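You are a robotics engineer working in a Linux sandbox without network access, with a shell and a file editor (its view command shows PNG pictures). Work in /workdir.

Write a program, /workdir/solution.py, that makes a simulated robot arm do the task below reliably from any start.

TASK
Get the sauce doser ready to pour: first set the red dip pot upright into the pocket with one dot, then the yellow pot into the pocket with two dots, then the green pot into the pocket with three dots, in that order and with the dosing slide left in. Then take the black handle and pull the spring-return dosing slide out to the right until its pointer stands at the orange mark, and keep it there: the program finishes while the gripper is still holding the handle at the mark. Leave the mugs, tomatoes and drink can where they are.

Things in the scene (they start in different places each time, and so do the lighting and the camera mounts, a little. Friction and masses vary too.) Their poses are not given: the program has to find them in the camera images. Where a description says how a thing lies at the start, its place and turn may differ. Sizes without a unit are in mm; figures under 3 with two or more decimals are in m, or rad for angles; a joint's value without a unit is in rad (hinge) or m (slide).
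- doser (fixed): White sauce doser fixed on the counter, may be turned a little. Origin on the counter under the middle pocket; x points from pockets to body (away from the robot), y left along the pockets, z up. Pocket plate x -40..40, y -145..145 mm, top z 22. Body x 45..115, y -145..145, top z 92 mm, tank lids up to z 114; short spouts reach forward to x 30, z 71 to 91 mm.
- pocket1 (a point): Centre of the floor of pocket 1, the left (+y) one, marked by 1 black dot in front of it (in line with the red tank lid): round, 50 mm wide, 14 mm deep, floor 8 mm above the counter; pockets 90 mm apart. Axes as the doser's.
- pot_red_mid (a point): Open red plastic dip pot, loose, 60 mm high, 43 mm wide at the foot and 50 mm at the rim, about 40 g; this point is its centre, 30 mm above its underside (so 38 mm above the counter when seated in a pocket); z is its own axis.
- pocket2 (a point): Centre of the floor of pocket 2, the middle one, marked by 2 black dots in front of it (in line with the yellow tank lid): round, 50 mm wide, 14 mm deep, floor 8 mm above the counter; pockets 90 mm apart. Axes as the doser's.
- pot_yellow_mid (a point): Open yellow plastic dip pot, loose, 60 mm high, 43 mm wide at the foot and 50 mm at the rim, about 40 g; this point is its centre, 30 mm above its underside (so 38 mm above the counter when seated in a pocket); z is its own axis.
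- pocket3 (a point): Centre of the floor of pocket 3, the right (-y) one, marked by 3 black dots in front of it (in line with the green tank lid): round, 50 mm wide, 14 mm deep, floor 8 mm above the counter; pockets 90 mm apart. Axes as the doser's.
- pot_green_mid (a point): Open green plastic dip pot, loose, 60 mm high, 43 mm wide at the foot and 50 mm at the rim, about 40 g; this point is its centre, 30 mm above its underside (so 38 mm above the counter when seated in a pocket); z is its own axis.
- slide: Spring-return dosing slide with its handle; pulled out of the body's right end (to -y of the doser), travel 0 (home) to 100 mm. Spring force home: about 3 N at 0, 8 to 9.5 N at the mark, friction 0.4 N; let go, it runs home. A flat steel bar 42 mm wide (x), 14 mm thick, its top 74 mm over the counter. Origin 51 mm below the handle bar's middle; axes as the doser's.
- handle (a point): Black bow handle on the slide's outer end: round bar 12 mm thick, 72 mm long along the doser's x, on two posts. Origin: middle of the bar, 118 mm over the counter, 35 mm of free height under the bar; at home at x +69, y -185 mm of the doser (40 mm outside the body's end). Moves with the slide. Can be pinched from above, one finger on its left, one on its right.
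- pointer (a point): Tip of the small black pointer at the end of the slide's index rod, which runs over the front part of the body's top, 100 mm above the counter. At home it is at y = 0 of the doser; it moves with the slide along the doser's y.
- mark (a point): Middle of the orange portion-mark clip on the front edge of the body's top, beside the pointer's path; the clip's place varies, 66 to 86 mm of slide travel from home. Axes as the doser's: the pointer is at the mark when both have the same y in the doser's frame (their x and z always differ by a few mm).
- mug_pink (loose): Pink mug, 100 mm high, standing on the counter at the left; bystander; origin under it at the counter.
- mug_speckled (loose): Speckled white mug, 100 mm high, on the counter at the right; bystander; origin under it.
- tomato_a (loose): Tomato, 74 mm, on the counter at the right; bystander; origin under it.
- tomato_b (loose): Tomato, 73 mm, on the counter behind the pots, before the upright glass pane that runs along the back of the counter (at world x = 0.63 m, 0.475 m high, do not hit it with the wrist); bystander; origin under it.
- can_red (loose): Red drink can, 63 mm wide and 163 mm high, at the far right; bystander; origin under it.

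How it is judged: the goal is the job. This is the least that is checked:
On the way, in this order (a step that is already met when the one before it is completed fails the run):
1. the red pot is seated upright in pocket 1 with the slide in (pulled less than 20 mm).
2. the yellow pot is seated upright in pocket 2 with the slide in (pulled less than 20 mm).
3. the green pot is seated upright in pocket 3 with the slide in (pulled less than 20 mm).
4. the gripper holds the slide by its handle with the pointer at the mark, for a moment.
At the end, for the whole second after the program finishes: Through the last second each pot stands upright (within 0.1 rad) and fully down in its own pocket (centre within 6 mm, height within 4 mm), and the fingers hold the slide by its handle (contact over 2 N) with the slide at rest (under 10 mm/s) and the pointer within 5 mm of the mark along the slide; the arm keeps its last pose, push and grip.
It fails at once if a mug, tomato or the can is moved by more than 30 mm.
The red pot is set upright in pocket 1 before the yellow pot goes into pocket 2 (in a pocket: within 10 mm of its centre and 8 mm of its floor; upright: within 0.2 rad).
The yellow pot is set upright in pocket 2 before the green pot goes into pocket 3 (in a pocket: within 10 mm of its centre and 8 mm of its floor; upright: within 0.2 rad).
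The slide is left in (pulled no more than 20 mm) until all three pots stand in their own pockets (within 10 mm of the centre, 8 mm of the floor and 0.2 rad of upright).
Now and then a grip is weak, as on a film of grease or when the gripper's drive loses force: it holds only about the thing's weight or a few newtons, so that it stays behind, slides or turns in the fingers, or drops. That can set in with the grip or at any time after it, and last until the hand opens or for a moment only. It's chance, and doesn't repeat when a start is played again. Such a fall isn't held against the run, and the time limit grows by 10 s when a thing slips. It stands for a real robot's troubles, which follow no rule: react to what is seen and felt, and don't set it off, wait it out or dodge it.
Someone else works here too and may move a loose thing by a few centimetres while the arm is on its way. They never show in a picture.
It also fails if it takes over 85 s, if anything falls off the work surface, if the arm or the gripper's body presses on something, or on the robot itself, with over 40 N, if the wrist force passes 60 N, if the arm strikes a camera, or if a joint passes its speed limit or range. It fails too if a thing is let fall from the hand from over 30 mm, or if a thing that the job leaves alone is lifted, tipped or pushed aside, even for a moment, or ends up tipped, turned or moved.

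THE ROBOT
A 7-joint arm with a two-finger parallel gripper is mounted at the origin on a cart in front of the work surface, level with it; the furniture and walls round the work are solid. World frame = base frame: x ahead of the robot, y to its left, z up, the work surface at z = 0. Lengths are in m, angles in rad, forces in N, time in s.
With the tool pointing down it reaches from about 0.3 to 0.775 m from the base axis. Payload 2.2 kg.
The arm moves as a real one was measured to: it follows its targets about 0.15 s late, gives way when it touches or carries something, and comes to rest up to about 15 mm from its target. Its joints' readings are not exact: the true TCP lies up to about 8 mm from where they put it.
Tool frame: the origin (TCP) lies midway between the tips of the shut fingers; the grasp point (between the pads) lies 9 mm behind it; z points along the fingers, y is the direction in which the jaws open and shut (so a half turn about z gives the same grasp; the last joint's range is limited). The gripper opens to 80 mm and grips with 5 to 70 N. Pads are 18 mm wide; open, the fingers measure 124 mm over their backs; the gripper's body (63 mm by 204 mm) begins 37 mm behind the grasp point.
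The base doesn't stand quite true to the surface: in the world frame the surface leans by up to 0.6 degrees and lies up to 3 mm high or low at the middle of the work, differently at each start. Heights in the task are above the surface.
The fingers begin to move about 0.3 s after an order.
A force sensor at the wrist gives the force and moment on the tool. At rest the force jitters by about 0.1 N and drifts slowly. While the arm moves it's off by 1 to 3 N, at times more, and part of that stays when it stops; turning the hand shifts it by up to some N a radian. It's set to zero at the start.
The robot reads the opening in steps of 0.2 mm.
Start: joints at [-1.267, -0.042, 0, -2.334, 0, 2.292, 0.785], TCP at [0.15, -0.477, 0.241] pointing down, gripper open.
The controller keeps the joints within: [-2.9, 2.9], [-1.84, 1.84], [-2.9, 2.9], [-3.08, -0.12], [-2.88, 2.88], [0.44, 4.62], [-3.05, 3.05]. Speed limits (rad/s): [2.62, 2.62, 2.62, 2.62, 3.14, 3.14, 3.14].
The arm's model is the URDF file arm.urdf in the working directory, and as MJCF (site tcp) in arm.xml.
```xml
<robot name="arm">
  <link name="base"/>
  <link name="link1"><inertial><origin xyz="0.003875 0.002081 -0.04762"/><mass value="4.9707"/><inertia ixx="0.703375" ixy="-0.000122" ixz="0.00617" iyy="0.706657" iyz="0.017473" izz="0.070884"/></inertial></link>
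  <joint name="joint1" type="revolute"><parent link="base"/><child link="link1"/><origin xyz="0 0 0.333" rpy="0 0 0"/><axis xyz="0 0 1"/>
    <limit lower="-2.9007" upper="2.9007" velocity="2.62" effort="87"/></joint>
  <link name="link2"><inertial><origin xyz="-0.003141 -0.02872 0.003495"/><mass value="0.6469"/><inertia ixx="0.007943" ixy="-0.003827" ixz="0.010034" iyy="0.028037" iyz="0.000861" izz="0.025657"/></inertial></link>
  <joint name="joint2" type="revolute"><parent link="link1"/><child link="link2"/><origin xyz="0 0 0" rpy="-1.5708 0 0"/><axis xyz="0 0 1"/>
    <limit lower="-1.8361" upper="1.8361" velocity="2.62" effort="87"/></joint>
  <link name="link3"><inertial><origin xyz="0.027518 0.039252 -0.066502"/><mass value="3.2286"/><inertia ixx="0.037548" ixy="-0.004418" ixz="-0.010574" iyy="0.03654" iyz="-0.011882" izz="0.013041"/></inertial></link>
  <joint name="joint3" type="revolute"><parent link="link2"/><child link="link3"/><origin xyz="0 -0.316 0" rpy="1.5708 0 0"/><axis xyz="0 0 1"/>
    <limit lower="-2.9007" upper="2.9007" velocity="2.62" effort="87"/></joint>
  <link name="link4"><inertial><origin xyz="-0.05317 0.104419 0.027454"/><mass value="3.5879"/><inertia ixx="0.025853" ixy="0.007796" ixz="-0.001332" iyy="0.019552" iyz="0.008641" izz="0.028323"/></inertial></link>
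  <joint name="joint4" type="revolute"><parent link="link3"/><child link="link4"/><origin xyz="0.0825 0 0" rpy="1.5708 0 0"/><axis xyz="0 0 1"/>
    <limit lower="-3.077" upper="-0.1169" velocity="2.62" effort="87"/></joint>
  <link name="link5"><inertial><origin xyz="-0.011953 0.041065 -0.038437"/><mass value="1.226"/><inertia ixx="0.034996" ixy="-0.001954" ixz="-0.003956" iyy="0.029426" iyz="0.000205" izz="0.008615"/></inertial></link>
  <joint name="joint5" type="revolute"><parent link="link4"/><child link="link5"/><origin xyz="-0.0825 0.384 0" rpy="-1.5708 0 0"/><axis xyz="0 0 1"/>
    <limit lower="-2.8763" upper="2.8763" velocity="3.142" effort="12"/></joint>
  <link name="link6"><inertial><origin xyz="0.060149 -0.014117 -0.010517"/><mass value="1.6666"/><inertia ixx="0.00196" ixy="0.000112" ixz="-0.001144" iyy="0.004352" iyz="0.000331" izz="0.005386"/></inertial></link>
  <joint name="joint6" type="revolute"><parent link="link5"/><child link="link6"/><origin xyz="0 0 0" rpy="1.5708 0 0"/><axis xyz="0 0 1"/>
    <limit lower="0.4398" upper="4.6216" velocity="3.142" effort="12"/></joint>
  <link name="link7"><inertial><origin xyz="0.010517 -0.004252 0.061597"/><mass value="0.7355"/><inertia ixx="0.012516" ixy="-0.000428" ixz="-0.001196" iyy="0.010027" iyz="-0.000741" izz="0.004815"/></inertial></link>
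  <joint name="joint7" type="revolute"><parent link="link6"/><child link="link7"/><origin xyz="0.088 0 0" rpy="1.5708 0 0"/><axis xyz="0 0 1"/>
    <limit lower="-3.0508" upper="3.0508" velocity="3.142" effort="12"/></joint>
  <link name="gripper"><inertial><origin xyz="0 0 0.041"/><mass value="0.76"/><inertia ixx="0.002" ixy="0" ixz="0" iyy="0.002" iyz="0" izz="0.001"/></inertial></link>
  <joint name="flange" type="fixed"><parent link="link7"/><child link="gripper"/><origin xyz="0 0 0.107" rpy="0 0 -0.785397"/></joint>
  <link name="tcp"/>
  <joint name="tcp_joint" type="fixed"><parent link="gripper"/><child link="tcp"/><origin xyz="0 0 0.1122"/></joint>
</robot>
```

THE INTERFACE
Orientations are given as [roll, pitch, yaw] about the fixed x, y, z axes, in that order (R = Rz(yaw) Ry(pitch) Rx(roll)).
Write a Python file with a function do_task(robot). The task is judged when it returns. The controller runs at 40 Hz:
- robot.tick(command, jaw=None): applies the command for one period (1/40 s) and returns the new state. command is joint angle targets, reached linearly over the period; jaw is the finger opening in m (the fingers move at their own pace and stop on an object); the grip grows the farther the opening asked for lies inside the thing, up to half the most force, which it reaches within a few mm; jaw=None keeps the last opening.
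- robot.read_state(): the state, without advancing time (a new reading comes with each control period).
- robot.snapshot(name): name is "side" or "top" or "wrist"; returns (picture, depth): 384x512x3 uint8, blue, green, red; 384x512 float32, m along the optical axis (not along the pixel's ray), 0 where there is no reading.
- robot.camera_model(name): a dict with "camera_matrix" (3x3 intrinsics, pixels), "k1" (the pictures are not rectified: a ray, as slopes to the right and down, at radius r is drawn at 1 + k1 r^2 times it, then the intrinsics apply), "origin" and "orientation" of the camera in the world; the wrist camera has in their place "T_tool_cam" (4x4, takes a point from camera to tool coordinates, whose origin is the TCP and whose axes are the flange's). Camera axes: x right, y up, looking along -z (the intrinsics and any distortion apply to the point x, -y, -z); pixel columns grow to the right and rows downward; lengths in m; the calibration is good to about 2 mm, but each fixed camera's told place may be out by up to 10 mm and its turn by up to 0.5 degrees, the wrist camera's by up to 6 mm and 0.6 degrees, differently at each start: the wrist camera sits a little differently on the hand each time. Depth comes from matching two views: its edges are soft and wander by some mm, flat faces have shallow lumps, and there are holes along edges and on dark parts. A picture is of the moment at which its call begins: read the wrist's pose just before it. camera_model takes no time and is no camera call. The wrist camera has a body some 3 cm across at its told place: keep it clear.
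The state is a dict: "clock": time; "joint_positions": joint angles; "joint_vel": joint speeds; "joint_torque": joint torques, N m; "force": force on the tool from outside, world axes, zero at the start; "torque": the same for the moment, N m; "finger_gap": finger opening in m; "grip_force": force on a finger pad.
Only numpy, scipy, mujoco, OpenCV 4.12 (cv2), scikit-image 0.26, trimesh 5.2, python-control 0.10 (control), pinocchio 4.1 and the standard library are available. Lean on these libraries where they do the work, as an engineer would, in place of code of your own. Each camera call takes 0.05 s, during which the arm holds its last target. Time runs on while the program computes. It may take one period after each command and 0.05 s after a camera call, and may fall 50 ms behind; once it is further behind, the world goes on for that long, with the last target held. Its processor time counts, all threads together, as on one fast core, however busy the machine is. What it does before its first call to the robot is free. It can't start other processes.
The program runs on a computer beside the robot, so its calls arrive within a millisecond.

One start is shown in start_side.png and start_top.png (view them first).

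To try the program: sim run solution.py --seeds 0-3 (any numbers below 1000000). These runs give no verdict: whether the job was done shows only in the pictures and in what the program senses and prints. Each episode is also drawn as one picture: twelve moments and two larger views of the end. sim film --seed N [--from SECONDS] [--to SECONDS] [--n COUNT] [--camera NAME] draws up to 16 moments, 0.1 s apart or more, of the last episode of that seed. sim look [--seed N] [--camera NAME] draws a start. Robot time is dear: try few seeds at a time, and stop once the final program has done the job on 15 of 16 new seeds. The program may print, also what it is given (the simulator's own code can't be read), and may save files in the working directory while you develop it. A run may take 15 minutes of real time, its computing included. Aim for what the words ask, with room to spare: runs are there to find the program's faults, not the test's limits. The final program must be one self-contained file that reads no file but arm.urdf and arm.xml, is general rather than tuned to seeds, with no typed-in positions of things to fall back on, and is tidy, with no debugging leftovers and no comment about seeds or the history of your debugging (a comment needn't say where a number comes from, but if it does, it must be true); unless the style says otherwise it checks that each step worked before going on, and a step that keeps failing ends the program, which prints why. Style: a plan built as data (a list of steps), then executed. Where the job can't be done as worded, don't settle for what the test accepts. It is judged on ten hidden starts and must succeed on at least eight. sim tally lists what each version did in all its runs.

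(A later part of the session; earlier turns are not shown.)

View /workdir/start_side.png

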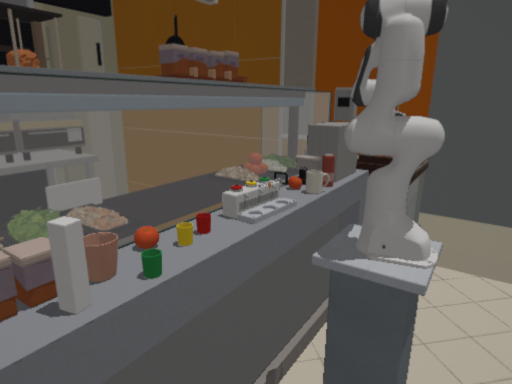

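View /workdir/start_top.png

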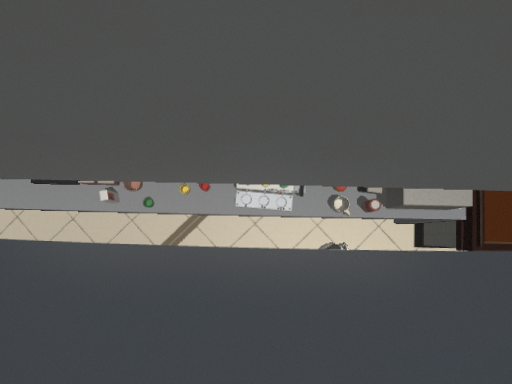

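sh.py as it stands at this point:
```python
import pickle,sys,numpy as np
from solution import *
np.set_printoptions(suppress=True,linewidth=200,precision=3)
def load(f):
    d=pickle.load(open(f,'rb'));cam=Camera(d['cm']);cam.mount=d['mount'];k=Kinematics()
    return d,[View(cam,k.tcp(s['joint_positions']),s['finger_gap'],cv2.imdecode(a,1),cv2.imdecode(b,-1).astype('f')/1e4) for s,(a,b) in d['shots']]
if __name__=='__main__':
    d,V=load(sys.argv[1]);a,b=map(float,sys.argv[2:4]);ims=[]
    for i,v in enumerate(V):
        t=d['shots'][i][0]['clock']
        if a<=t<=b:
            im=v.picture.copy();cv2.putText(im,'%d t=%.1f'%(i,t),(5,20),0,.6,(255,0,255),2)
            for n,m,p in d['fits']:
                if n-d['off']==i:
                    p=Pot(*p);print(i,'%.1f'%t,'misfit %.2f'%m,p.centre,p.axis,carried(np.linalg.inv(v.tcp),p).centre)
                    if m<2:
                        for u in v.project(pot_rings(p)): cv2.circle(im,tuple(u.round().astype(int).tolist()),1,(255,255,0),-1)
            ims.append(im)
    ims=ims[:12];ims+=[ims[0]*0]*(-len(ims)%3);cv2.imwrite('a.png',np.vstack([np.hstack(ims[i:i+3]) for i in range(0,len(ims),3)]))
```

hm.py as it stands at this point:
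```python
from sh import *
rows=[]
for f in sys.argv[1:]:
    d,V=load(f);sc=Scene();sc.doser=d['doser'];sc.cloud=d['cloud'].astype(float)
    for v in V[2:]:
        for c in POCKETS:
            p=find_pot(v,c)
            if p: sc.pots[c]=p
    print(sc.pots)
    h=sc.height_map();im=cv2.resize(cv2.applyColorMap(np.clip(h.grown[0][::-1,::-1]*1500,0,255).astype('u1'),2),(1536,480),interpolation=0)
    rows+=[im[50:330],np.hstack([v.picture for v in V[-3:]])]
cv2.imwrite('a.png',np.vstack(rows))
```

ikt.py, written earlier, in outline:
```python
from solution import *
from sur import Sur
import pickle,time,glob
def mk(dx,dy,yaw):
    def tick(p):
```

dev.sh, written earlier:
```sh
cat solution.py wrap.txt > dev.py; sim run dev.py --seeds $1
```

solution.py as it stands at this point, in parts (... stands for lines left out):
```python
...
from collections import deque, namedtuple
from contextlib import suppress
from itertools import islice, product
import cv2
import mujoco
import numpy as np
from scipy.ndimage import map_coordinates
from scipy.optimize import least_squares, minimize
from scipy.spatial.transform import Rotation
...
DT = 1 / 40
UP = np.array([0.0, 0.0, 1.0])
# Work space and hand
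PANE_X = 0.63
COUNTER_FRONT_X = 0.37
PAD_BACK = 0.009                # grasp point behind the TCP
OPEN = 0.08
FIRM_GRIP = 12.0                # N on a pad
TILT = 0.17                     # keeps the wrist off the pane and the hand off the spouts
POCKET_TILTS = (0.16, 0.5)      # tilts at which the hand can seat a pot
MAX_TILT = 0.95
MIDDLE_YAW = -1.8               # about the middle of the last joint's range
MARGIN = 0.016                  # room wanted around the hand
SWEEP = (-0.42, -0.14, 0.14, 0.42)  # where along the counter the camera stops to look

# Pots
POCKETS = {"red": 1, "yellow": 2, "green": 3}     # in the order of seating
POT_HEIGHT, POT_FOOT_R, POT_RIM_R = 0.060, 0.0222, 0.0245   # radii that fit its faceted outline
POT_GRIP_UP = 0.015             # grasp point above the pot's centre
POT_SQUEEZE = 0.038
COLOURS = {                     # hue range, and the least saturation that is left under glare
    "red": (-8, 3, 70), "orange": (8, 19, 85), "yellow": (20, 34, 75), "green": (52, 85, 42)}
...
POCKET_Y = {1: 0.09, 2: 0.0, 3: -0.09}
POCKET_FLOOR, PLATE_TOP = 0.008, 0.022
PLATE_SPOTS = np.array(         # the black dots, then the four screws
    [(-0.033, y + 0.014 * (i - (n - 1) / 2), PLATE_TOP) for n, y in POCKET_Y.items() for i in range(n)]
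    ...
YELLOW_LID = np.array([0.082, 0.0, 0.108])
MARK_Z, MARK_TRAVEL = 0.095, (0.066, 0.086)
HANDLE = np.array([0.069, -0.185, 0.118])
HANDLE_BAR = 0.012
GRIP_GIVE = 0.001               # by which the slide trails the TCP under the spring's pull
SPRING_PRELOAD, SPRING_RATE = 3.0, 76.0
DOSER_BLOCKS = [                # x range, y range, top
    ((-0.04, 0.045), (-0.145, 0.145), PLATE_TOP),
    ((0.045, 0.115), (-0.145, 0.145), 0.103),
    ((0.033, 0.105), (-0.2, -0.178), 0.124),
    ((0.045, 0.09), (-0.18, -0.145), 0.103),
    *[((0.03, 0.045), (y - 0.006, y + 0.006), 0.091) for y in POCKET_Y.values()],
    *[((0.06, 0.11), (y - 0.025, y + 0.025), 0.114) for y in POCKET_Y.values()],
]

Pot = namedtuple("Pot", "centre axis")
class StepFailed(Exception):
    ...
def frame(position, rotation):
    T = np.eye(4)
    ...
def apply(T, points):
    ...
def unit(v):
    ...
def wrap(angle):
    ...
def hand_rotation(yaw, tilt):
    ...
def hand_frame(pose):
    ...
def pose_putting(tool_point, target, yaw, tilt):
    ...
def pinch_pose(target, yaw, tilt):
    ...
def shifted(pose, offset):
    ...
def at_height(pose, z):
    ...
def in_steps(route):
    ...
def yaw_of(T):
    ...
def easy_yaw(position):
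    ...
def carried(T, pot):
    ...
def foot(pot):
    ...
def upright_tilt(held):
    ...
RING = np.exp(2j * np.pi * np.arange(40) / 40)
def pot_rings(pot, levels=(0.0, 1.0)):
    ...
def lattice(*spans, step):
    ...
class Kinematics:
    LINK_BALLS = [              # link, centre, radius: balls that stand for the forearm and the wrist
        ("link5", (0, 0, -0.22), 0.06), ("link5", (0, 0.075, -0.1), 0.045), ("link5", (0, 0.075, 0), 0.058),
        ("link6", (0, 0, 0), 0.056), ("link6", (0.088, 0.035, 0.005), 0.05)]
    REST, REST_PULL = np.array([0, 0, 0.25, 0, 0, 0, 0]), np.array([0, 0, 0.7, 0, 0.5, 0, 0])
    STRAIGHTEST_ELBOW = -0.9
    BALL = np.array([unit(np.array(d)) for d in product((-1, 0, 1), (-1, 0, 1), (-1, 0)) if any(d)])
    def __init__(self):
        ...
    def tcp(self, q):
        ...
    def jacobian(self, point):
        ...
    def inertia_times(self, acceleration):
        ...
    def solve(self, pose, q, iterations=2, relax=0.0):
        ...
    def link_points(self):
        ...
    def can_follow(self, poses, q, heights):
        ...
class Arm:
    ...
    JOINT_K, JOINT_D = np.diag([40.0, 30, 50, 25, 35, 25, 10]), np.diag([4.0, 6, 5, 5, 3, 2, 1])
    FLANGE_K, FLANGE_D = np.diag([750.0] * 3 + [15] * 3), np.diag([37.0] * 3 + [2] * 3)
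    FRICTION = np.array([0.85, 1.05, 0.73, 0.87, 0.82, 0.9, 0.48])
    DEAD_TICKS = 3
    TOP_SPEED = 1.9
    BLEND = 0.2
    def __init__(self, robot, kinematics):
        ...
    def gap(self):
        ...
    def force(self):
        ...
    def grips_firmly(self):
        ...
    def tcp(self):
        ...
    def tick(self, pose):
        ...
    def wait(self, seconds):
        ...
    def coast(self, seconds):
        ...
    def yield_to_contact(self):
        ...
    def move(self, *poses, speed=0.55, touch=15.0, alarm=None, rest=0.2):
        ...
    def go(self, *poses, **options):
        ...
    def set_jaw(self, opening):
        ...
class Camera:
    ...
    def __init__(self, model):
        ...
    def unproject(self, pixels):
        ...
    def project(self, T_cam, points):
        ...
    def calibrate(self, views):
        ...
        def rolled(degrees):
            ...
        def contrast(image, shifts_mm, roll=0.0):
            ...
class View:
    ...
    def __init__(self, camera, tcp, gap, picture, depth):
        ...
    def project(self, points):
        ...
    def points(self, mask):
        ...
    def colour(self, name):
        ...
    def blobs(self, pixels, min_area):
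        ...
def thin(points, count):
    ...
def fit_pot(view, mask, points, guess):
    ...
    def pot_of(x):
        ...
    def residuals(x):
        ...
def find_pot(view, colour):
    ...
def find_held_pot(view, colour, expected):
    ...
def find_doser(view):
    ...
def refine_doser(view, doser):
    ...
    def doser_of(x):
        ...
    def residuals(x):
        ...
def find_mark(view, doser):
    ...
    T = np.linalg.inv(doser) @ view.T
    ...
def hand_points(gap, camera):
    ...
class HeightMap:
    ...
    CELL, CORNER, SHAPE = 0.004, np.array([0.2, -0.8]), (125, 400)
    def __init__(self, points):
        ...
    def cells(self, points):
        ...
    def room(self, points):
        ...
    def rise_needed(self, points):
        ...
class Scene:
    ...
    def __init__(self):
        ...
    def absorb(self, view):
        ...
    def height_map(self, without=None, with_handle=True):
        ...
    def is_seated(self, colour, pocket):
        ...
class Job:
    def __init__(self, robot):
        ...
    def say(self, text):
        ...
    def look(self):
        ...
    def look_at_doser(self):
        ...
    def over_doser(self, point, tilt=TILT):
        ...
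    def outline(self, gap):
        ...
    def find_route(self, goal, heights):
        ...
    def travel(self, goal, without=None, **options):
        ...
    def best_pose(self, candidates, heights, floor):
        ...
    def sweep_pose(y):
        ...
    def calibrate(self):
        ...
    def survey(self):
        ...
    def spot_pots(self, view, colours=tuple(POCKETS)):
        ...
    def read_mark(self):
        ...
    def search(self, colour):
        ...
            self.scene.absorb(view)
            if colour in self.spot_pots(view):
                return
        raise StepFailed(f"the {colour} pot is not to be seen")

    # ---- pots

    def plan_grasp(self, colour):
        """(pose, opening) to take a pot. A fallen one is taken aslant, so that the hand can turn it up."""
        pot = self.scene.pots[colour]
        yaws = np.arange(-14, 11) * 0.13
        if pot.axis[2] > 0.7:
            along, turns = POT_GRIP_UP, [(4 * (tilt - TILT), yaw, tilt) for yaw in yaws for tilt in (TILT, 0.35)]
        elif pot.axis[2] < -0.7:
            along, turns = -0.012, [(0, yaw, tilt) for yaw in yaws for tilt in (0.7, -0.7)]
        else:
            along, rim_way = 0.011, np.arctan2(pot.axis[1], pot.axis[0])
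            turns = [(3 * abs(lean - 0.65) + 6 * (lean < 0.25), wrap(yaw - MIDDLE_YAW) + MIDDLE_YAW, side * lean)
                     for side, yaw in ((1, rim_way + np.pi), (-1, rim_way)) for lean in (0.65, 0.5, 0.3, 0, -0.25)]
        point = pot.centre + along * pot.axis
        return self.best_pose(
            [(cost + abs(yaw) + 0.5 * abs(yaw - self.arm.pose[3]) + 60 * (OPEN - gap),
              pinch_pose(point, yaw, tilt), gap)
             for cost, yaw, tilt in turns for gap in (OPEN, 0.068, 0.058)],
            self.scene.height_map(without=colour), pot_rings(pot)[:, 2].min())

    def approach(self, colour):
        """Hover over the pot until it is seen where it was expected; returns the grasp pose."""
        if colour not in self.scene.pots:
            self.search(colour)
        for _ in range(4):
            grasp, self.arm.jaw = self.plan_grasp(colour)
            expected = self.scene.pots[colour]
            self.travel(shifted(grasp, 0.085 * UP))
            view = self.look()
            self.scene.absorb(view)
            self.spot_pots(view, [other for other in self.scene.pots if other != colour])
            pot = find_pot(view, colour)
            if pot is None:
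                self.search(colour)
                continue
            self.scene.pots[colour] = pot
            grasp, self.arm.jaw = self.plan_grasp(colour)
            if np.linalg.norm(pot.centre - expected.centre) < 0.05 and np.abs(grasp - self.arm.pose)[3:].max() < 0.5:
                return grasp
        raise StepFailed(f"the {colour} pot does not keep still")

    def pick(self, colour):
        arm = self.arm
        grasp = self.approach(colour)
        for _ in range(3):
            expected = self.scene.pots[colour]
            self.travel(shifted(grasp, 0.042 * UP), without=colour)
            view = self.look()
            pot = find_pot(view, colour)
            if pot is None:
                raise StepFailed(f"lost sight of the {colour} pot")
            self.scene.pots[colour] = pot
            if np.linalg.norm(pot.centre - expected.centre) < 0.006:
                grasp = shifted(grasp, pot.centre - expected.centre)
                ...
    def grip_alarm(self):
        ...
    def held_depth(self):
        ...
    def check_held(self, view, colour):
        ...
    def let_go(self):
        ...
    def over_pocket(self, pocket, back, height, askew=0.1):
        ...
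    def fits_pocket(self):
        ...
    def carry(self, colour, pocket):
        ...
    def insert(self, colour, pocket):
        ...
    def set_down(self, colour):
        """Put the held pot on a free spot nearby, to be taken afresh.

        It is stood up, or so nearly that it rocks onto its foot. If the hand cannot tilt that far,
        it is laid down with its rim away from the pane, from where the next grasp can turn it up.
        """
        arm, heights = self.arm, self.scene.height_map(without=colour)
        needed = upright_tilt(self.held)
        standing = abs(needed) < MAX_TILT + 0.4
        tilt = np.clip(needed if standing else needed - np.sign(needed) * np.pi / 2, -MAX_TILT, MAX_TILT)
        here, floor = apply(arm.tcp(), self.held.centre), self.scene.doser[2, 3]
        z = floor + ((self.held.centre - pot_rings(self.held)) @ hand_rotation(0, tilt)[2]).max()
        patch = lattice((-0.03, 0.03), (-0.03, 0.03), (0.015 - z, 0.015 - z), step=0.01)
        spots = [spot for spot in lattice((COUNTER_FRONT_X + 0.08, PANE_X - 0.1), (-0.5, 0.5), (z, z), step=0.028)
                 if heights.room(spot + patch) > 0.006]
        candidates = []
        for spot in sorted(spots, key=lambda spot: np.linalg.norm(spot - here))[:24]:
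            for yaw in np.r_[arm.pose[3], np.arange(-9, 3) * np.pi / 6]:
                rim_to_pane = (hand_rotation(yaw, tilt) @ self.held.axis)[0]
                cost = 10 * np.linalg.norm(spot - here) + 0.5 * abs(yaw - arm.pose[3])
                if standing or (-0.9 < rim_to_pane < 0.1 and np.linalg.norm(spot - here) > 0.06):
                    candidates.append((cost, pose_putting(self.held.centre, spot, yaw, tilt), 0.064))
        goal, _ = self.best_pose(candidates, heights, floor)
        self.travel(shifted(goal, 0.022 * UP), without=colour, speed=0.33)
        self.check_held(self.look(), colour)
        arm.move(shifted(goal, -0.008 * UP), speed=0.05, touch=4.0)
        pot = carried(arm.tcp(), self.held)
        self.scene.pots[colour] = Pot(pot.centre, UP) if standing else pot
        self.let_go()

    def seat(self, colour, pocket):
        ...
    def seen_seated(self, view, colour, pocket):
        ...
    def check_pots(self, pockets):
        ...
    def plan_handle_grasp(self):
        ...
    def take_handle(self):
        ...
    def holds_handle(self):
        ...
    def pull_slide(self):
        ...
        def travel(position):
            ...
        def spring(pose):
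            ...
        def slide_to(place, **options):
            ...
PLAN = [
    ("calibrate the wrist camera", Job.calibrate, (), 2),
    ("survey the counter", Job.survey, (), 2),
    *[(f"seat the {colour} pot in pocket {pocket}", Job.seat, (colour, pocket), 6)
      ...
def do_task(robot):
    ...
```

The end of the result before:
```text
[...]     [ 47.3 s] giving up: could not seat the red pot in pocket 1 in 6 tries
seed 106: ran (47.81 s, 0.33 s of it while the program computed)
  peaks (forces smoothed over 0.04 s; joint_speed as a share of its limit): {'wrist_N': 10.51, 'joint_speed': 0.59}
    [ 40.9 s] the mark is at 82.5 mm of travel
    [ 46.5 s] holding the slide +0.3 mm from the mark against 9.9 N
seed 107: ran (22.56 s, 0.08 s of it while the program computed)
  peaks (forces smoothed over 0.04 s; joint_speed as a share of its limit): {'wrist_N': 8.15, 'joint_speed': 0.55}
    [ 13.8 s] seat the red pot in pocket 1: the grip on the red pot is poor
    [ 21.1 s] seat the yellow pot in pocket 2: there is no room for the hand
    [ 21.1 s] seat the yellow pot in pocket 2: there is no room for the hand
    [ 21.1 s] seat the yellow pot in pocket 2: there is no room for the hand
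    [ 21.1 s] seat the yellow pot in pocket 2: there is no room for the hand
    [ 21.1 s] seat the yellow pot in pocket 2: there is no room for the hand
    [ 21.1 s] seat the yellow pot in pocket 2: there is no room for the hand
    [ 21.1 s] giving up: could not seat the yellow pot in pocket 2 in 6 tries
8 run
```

```bash
cd /workdir; python3 - <<'E'
s=open('wrap.txt').read()
s=s.replace("cloud=j.scene","pots={k:tuple(v) for k,v in j.scene.pots.items()},pose=j.arm.pose,q=j.arm.q,cloud=j.scene")
open('wrap.txt','w').write(s)
E
rm data/r_214* data/r_213*; (sh dev.sh 103 32; sh dev.sh 105 14.5; sh dev.sh 107 24) | grep -e data/ -e giving -e seed | tee /tmp/o; cat > hm.py <<'E'
from sh import *
rows=[]
for f in sys.argv[1:]:
    d,V=load(f);sc=Scene();sc.doser=d['doser'];sc.cloud=d['cloud'].astype(float);sc.pots={k:Pot(*v) for k,v in d['pots'].items()}
    print(sc.pots,d['pose'],sc.doser[:3,3])
    h=sc.height_map();im=cv2.resize(cv2.applyColorMap(np.clip(h.grown[0][::-1,::-1]*1500,0,255).astype('u1'),2),(1536,480),interpolation=0)
    rows+=[im[50:280],cv2.resize(np.hstack([v.picture for v in [V[4],V[5],V[6],V[-2],V[-1]]]),(1536,230))]
cv2.imwrite('a.png',np.vstack(rows))
E
python3 hm.py $(grep -o 'data/r_.*pkl' /tmp/o)
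```

View /workdir/a.png

```text
seed 103: ran (33.49 s, 0.17 s of it while the program computed)
    data/r_26567155.pkl
seed 103 drawn, picture: /workdir/pics/film_64_103.png
seed 105: ran (15.88 s, 0.36 s of it while the program computed)
    data/r_26580810.pkl
seed 105 drawn, picture: /workdir/pics/film_65_105.png
seed 107: ran (17.47 s, 0.27 s of it while the program computed)
    [ 15.9 s] giving up: could not seat the yellow pot in pocket 2 in 6 tries
    data/r_26595513.pkl
seed 107 drawn, picture: /workdir/pics/film_66_107.png
{'yellow': Pot(centre=array([0.488, 0.332, 0.029]), axis=array([-0.064,  0.   ,  0.998])), 'green': Pot(centre=array([0.563, 0.098, 0.036]), axis=array([-0.057,  0.021,  0.998])), 'red': Pot(centre=array([ 0.466, -0.056,  0.037]), axis=array([-0.053, -0.001,  0.999]))} [ 0.473 -0.145  0.04   0.001  0.16 ] [ 0.471 -0.146 -0.001]
{'red': Pot(centre=array([0.549, 0.141, 0.034]), axis=array([-0.034, -0.011,  0.999])), 'yellow': Pot(centre=array([0.503, 0.242, 0.04 ]), axis=array([-0.059,  0.064,  0.996])), 'green': Pot(centre=array([0.452, 0.396, 0.037]), axis=array([-0.03 ,  0.009,  1.   ]))} [0.55  0.143 0.125 0.479 0.176] [ 0.439 -0.107  0.004]
{'red': Pot(centre=array([0.44 , 0.018, 0.039]), axis=array([-0.038,  0.007,  0.999])), 'yellow': Pot(centre=array([0.559, 0.443, 0.034]), axis=array([-0.072,  0.002,  0.997])), 'green': Pot(centre=array([0.43 , 0.401, 0.032]), axis=array([-0.019,  0.016,  1.   ]))} [0.433 0.019 0.119 0.061 0.16 ] [ 0.445 -0.073  0.002]
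```

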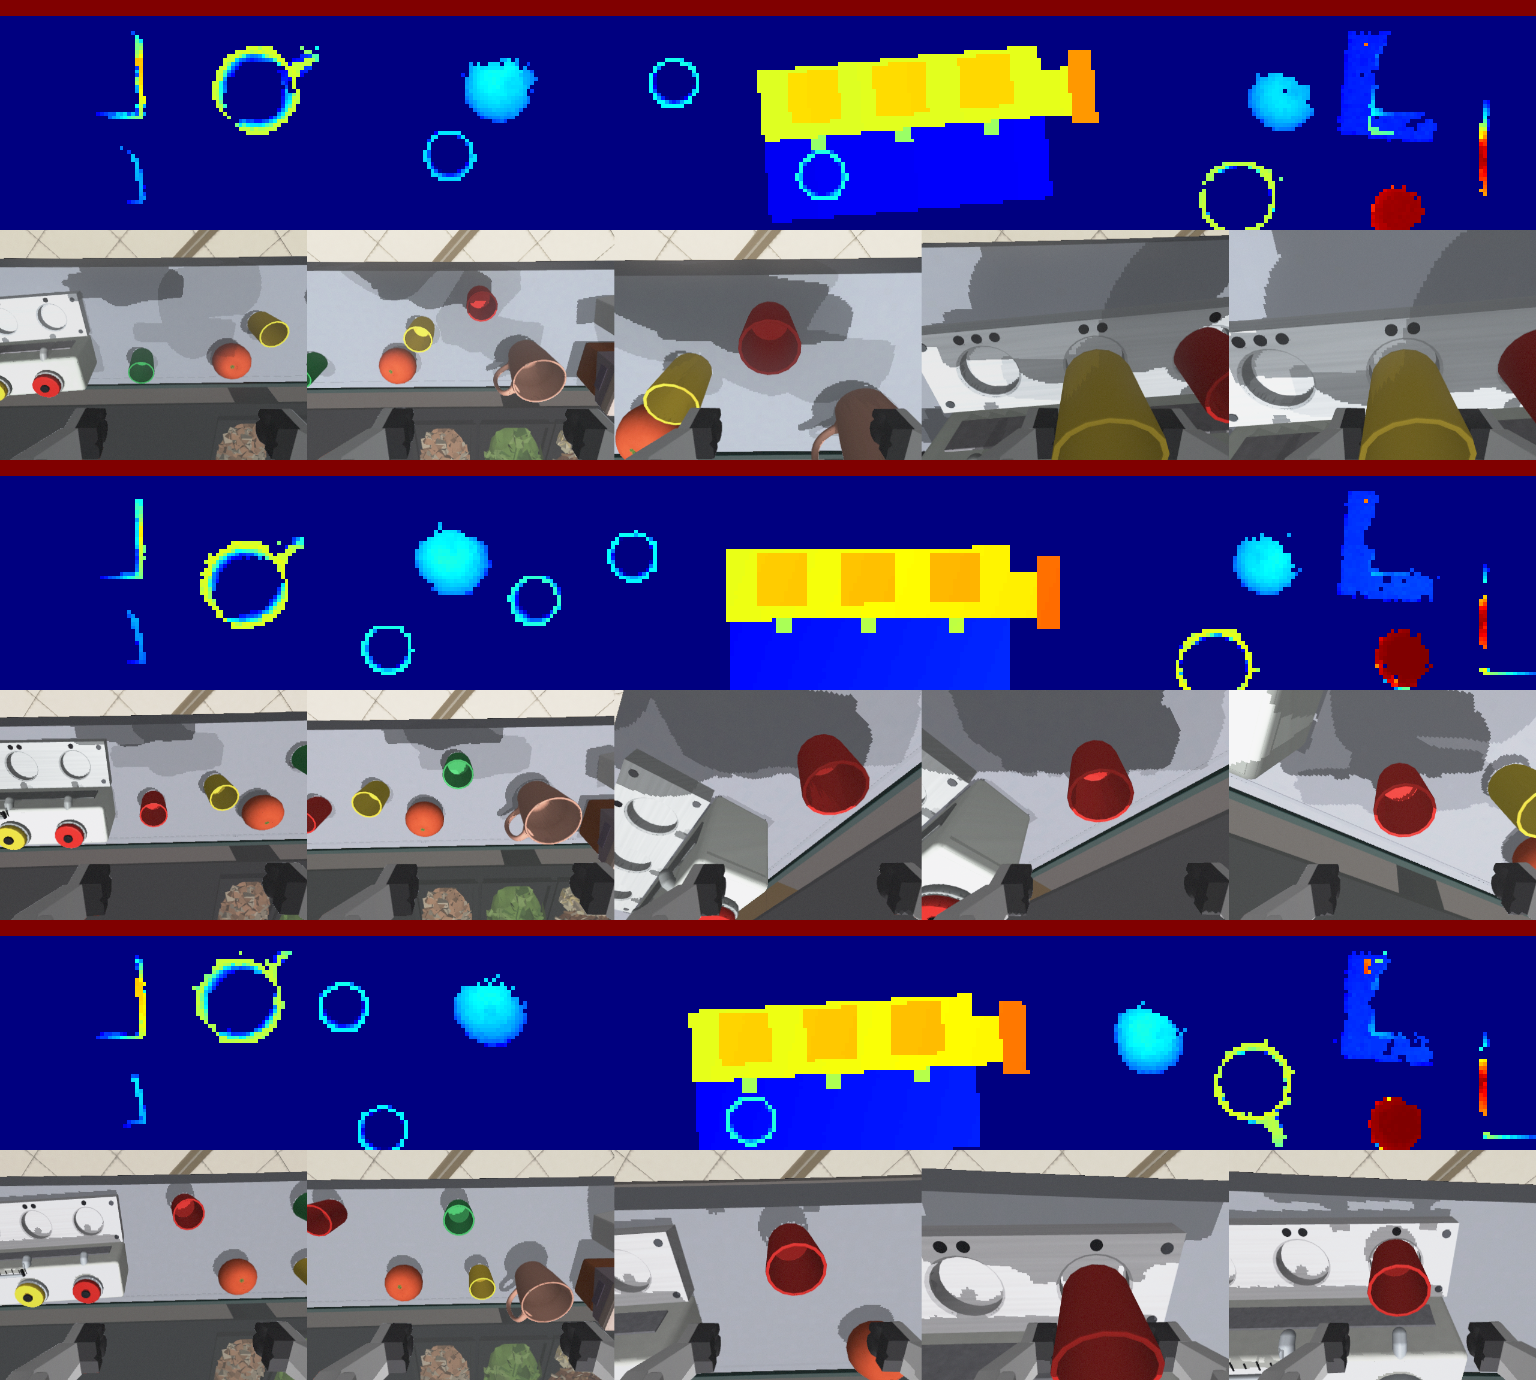

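```bash
cd /workdir; python3 - <<'E'
s=open('solution.py').read()
def sub(a,b):
    global s
    assert a in s,a
    s=s.replace(a,b)
def rep(a,b,new):
    global s
    i=s.index(a);j=s.index(b,i);s=s[:i]+new+s[j:]
sub("    ((0.045, 0.115), (-0.145, 0.145), 0.103),\n","    ((0.045, 0.115), (-0.145, 0.145), 0.093),\n    ((0.041, 0.06), (-0.145, 0.004), 0.103),\n")
rep("    def plan_grasp(","    def pick(",'''    def plan_grasp(self, colour):
        """(pose, opening) to take a pot.

        A pot hemmed in by the pane and something tall is taken steeply from the front, to be moved clear first.
        A fallen one is taken aslant, so that the hand can turn it up.
        """
        pot = self.scene.pots[colour]
        yaws = np.arange(-18, 15) * 0.1
        if pot.axis[2] > 0.7:
            along = POT_GRIP_UP
            turns = [(3 * tilt + 1.5 * (tilt > POCKET_TILTS[1]), yaw, tilt)
                     for yaw in yaws for tilt in (TILT, 0.33, 0.48, 0.65, 0.8, MAX_TILT)]
        elif pot.axis[2] < -0.7:
            along, turns = -0.012, [(0, yaw, tilt) for yaw in yaws for tilt in (0.7, -0.7)]
        else:
            along, rim_way = 0.011, np.arctan2(pot.axis[1], pot.axis[0])
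            turns = [(3 * abs(lean - 0.65) + 6 * (lean < 0.25), wrap(yaw - MIDDLE_YAW) + MIDDLE_YAW, side * lean)
                     for side, yaw in ((1, rim_way + np.pi), (-1, rim_way)) for lean in (0.65, 0.5, 0.3, 0, -0.25)]
        point = pot.centre + along * pot.axis
        return self.best_pose(
            [(cost + abs(yaw) + 0.5 * abs(yaw - self.arm.pose[3]) + 60 * (OPEN - gap),
              pinch_pose(point, yaw, tilt), gap)
             for cost, yaw, tilt in turns for gap in (OPEN, 0.068, 0.058)],
            self.scene.height_map(without=colour), pot_rings(pot)[:, 2].min())

    def approach(self, colour):
        """Hover over the pot and look at it and its neighbours afresh; returns the grasp pose."""
        if colour not in self.scene.pots:
            self.search(colour)
        for _ in range(3):
            try:
                grasp, self.arm.jaw = self.plan_grasp(colour)
                hover = shifted(grasp, 0.085 * UP)
            except StepFailed:      # a closer look may show room that the distant one did not
                hover = shifted(self.sweep_pose(self.scene.pots[colour].centre[1]), [0.04, 0, -0.08])
            self.travel(hover)
            view = self.look()
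            self.scene.absorb(view)
            self.spot_pots(view, [other for other in self.scene.pots if other != colour])
            pot = find_pot(view, colour)
            if pot:
                self.scene.pots[colour] = pot
                grasp, self.arm.jaw = self.plan_grasp(colour)
                return grasp
            self.search(colour)
        raise StepFailed(f"lost sight of the {colour} pot")

''')
sub("PANE_X - 0.1), (-0.5, 0.5), (z, z), step=0.028)","PANE_X - 0.13), (-0.5, 0.5), (z, z), step=0.026)")
sub("POCKET_TILTS = (0.16, 0.5) ","POCKET_TILTS = (0.16, 0.35)")
open('solution.py','w').write(s)
E
cat > mc.py <<'E'
from ikt import *
import sys
rng=np.random.default_rng(1);np.set_printoptions(precision=3)
fs=['data/r_26567155.pkl','data/r_26580810.pkl','data/r_26595513.pkl'];N=0;F=0;ST=0
for f,c in zip(fs,('green','red','yellow')):
  d=pickle.load(open(f,'rb'));D=d['doser'];cl=d['cloud'].astype(float);n=0
  while n<22:
    p=d['pots'][c][0] if n==0 else np.array([rng.uniform(.52,.585),rng.uniform(.05,.5),.032])
    l=apply(np.linalg.inv(D),p);k=cl[cl[:,2]>.03];dist=np.hypot(*(k[:,:2]-p[:2]).T).min();
    if n and(l[1]<.145+.06 or dist<.052 or (l[1]>.27 and p[1]<.4) or any(np.linalg.norm(v[0]-p)<.085 for o,v in d['pots'].items() if o!=c)):continue
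    n+=1;j=mk(*D[:2,3],0);j.scene.doser=D;j.scene.cloud=cl;j.scene.pots={k:Pot(*v) for k,v in d['pots'].items()};j.scene.pots[c]=Pot(p,UP);j.check_held=lambda *a:None;j.look=lambda:None;t0=j.arm.state['clock'];o=[]
    try:
        for _ in range(3):
            w=time.process_time();g,gap=j.plan_grasp(c);w=time.process_time()-w;room=j.scene.height_map(without=c).room(apply(hand_frame(g),hand_points(gap,j.camera)));j.arm.jaw=gap;j.arm.state['finger_gap']=gap
            grab(j,c);o+=[g[3:].round(2),int(room*1e3+.5),'%.2fs'%w]
            if j.carry(c,3):break
            j.set_down(c)
        j.arm.move(j.over_pocket(3,0,.008));print(p,'%.3f %.3f'%(l[1]-.145,dist),np.array(j.mx),'%.0f s'%(j.arm.state['clock']-t0),*o)
    except StepFailed as e: print(p,'%.3f %.3f'%(l[1]-.145,dist),'FAIL',e,*o)
E
OMP_NUM_THREADS=1 timeout 600 python3 -u mc.py; python3 - <<'E'
import pickle
d=pickle.load(open('/workdir/data/r_26567155.pkl','rb'));p=None
for c,j,s,_ in d['log']:
    k=(j,round(s['grip_force']/10))
    if k!=p:print('%.2f'%s['clock'],j,'%.1f %.1f'%(s['finger_gap']*1e3,s['grip_force']))
    p=k
E
```

```text
0.07 0.08 80.5 0.0
10.15 0.038 80.0 0.0
10.80 0.038 48.2 35.0
10.97 0.038 47.2 19.7
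11.00 0.038 47.4 8.3
11.03 0.038 47.6 3.5
12.00 0.064 48.5 1.4
13.25 0.08 64.0 0.0
15.10 0.038 80.0 0.0
15.75 0.038 47.4 35.1
15.78 0.038 47.4 34.9
21.48 0.064 47.4 34.9
21.77 0.064 48.1 0.2
22.77 0.08 64.0 0.0
25.75 0.038 80.0 0.0
26.38 0.038 49.4 7.0
26.40 0.038 48.5 35.0
Traceback (most recent call last):
  File "/workdir/mc.py", line 1, in <module>
    from ikt import *
  File "/workdir/ikt.py", line 5, in <module>
    cm=pickle.load(open('data/r_21479597.pkl','rb'))['cm']
                   ~~~~^^^^^^^^^^^^^^^^^^^^^^^^^^^^
FileNotFoundError: [Errno 2] No such file or directory: 'data/r_21479597.pkl'
```

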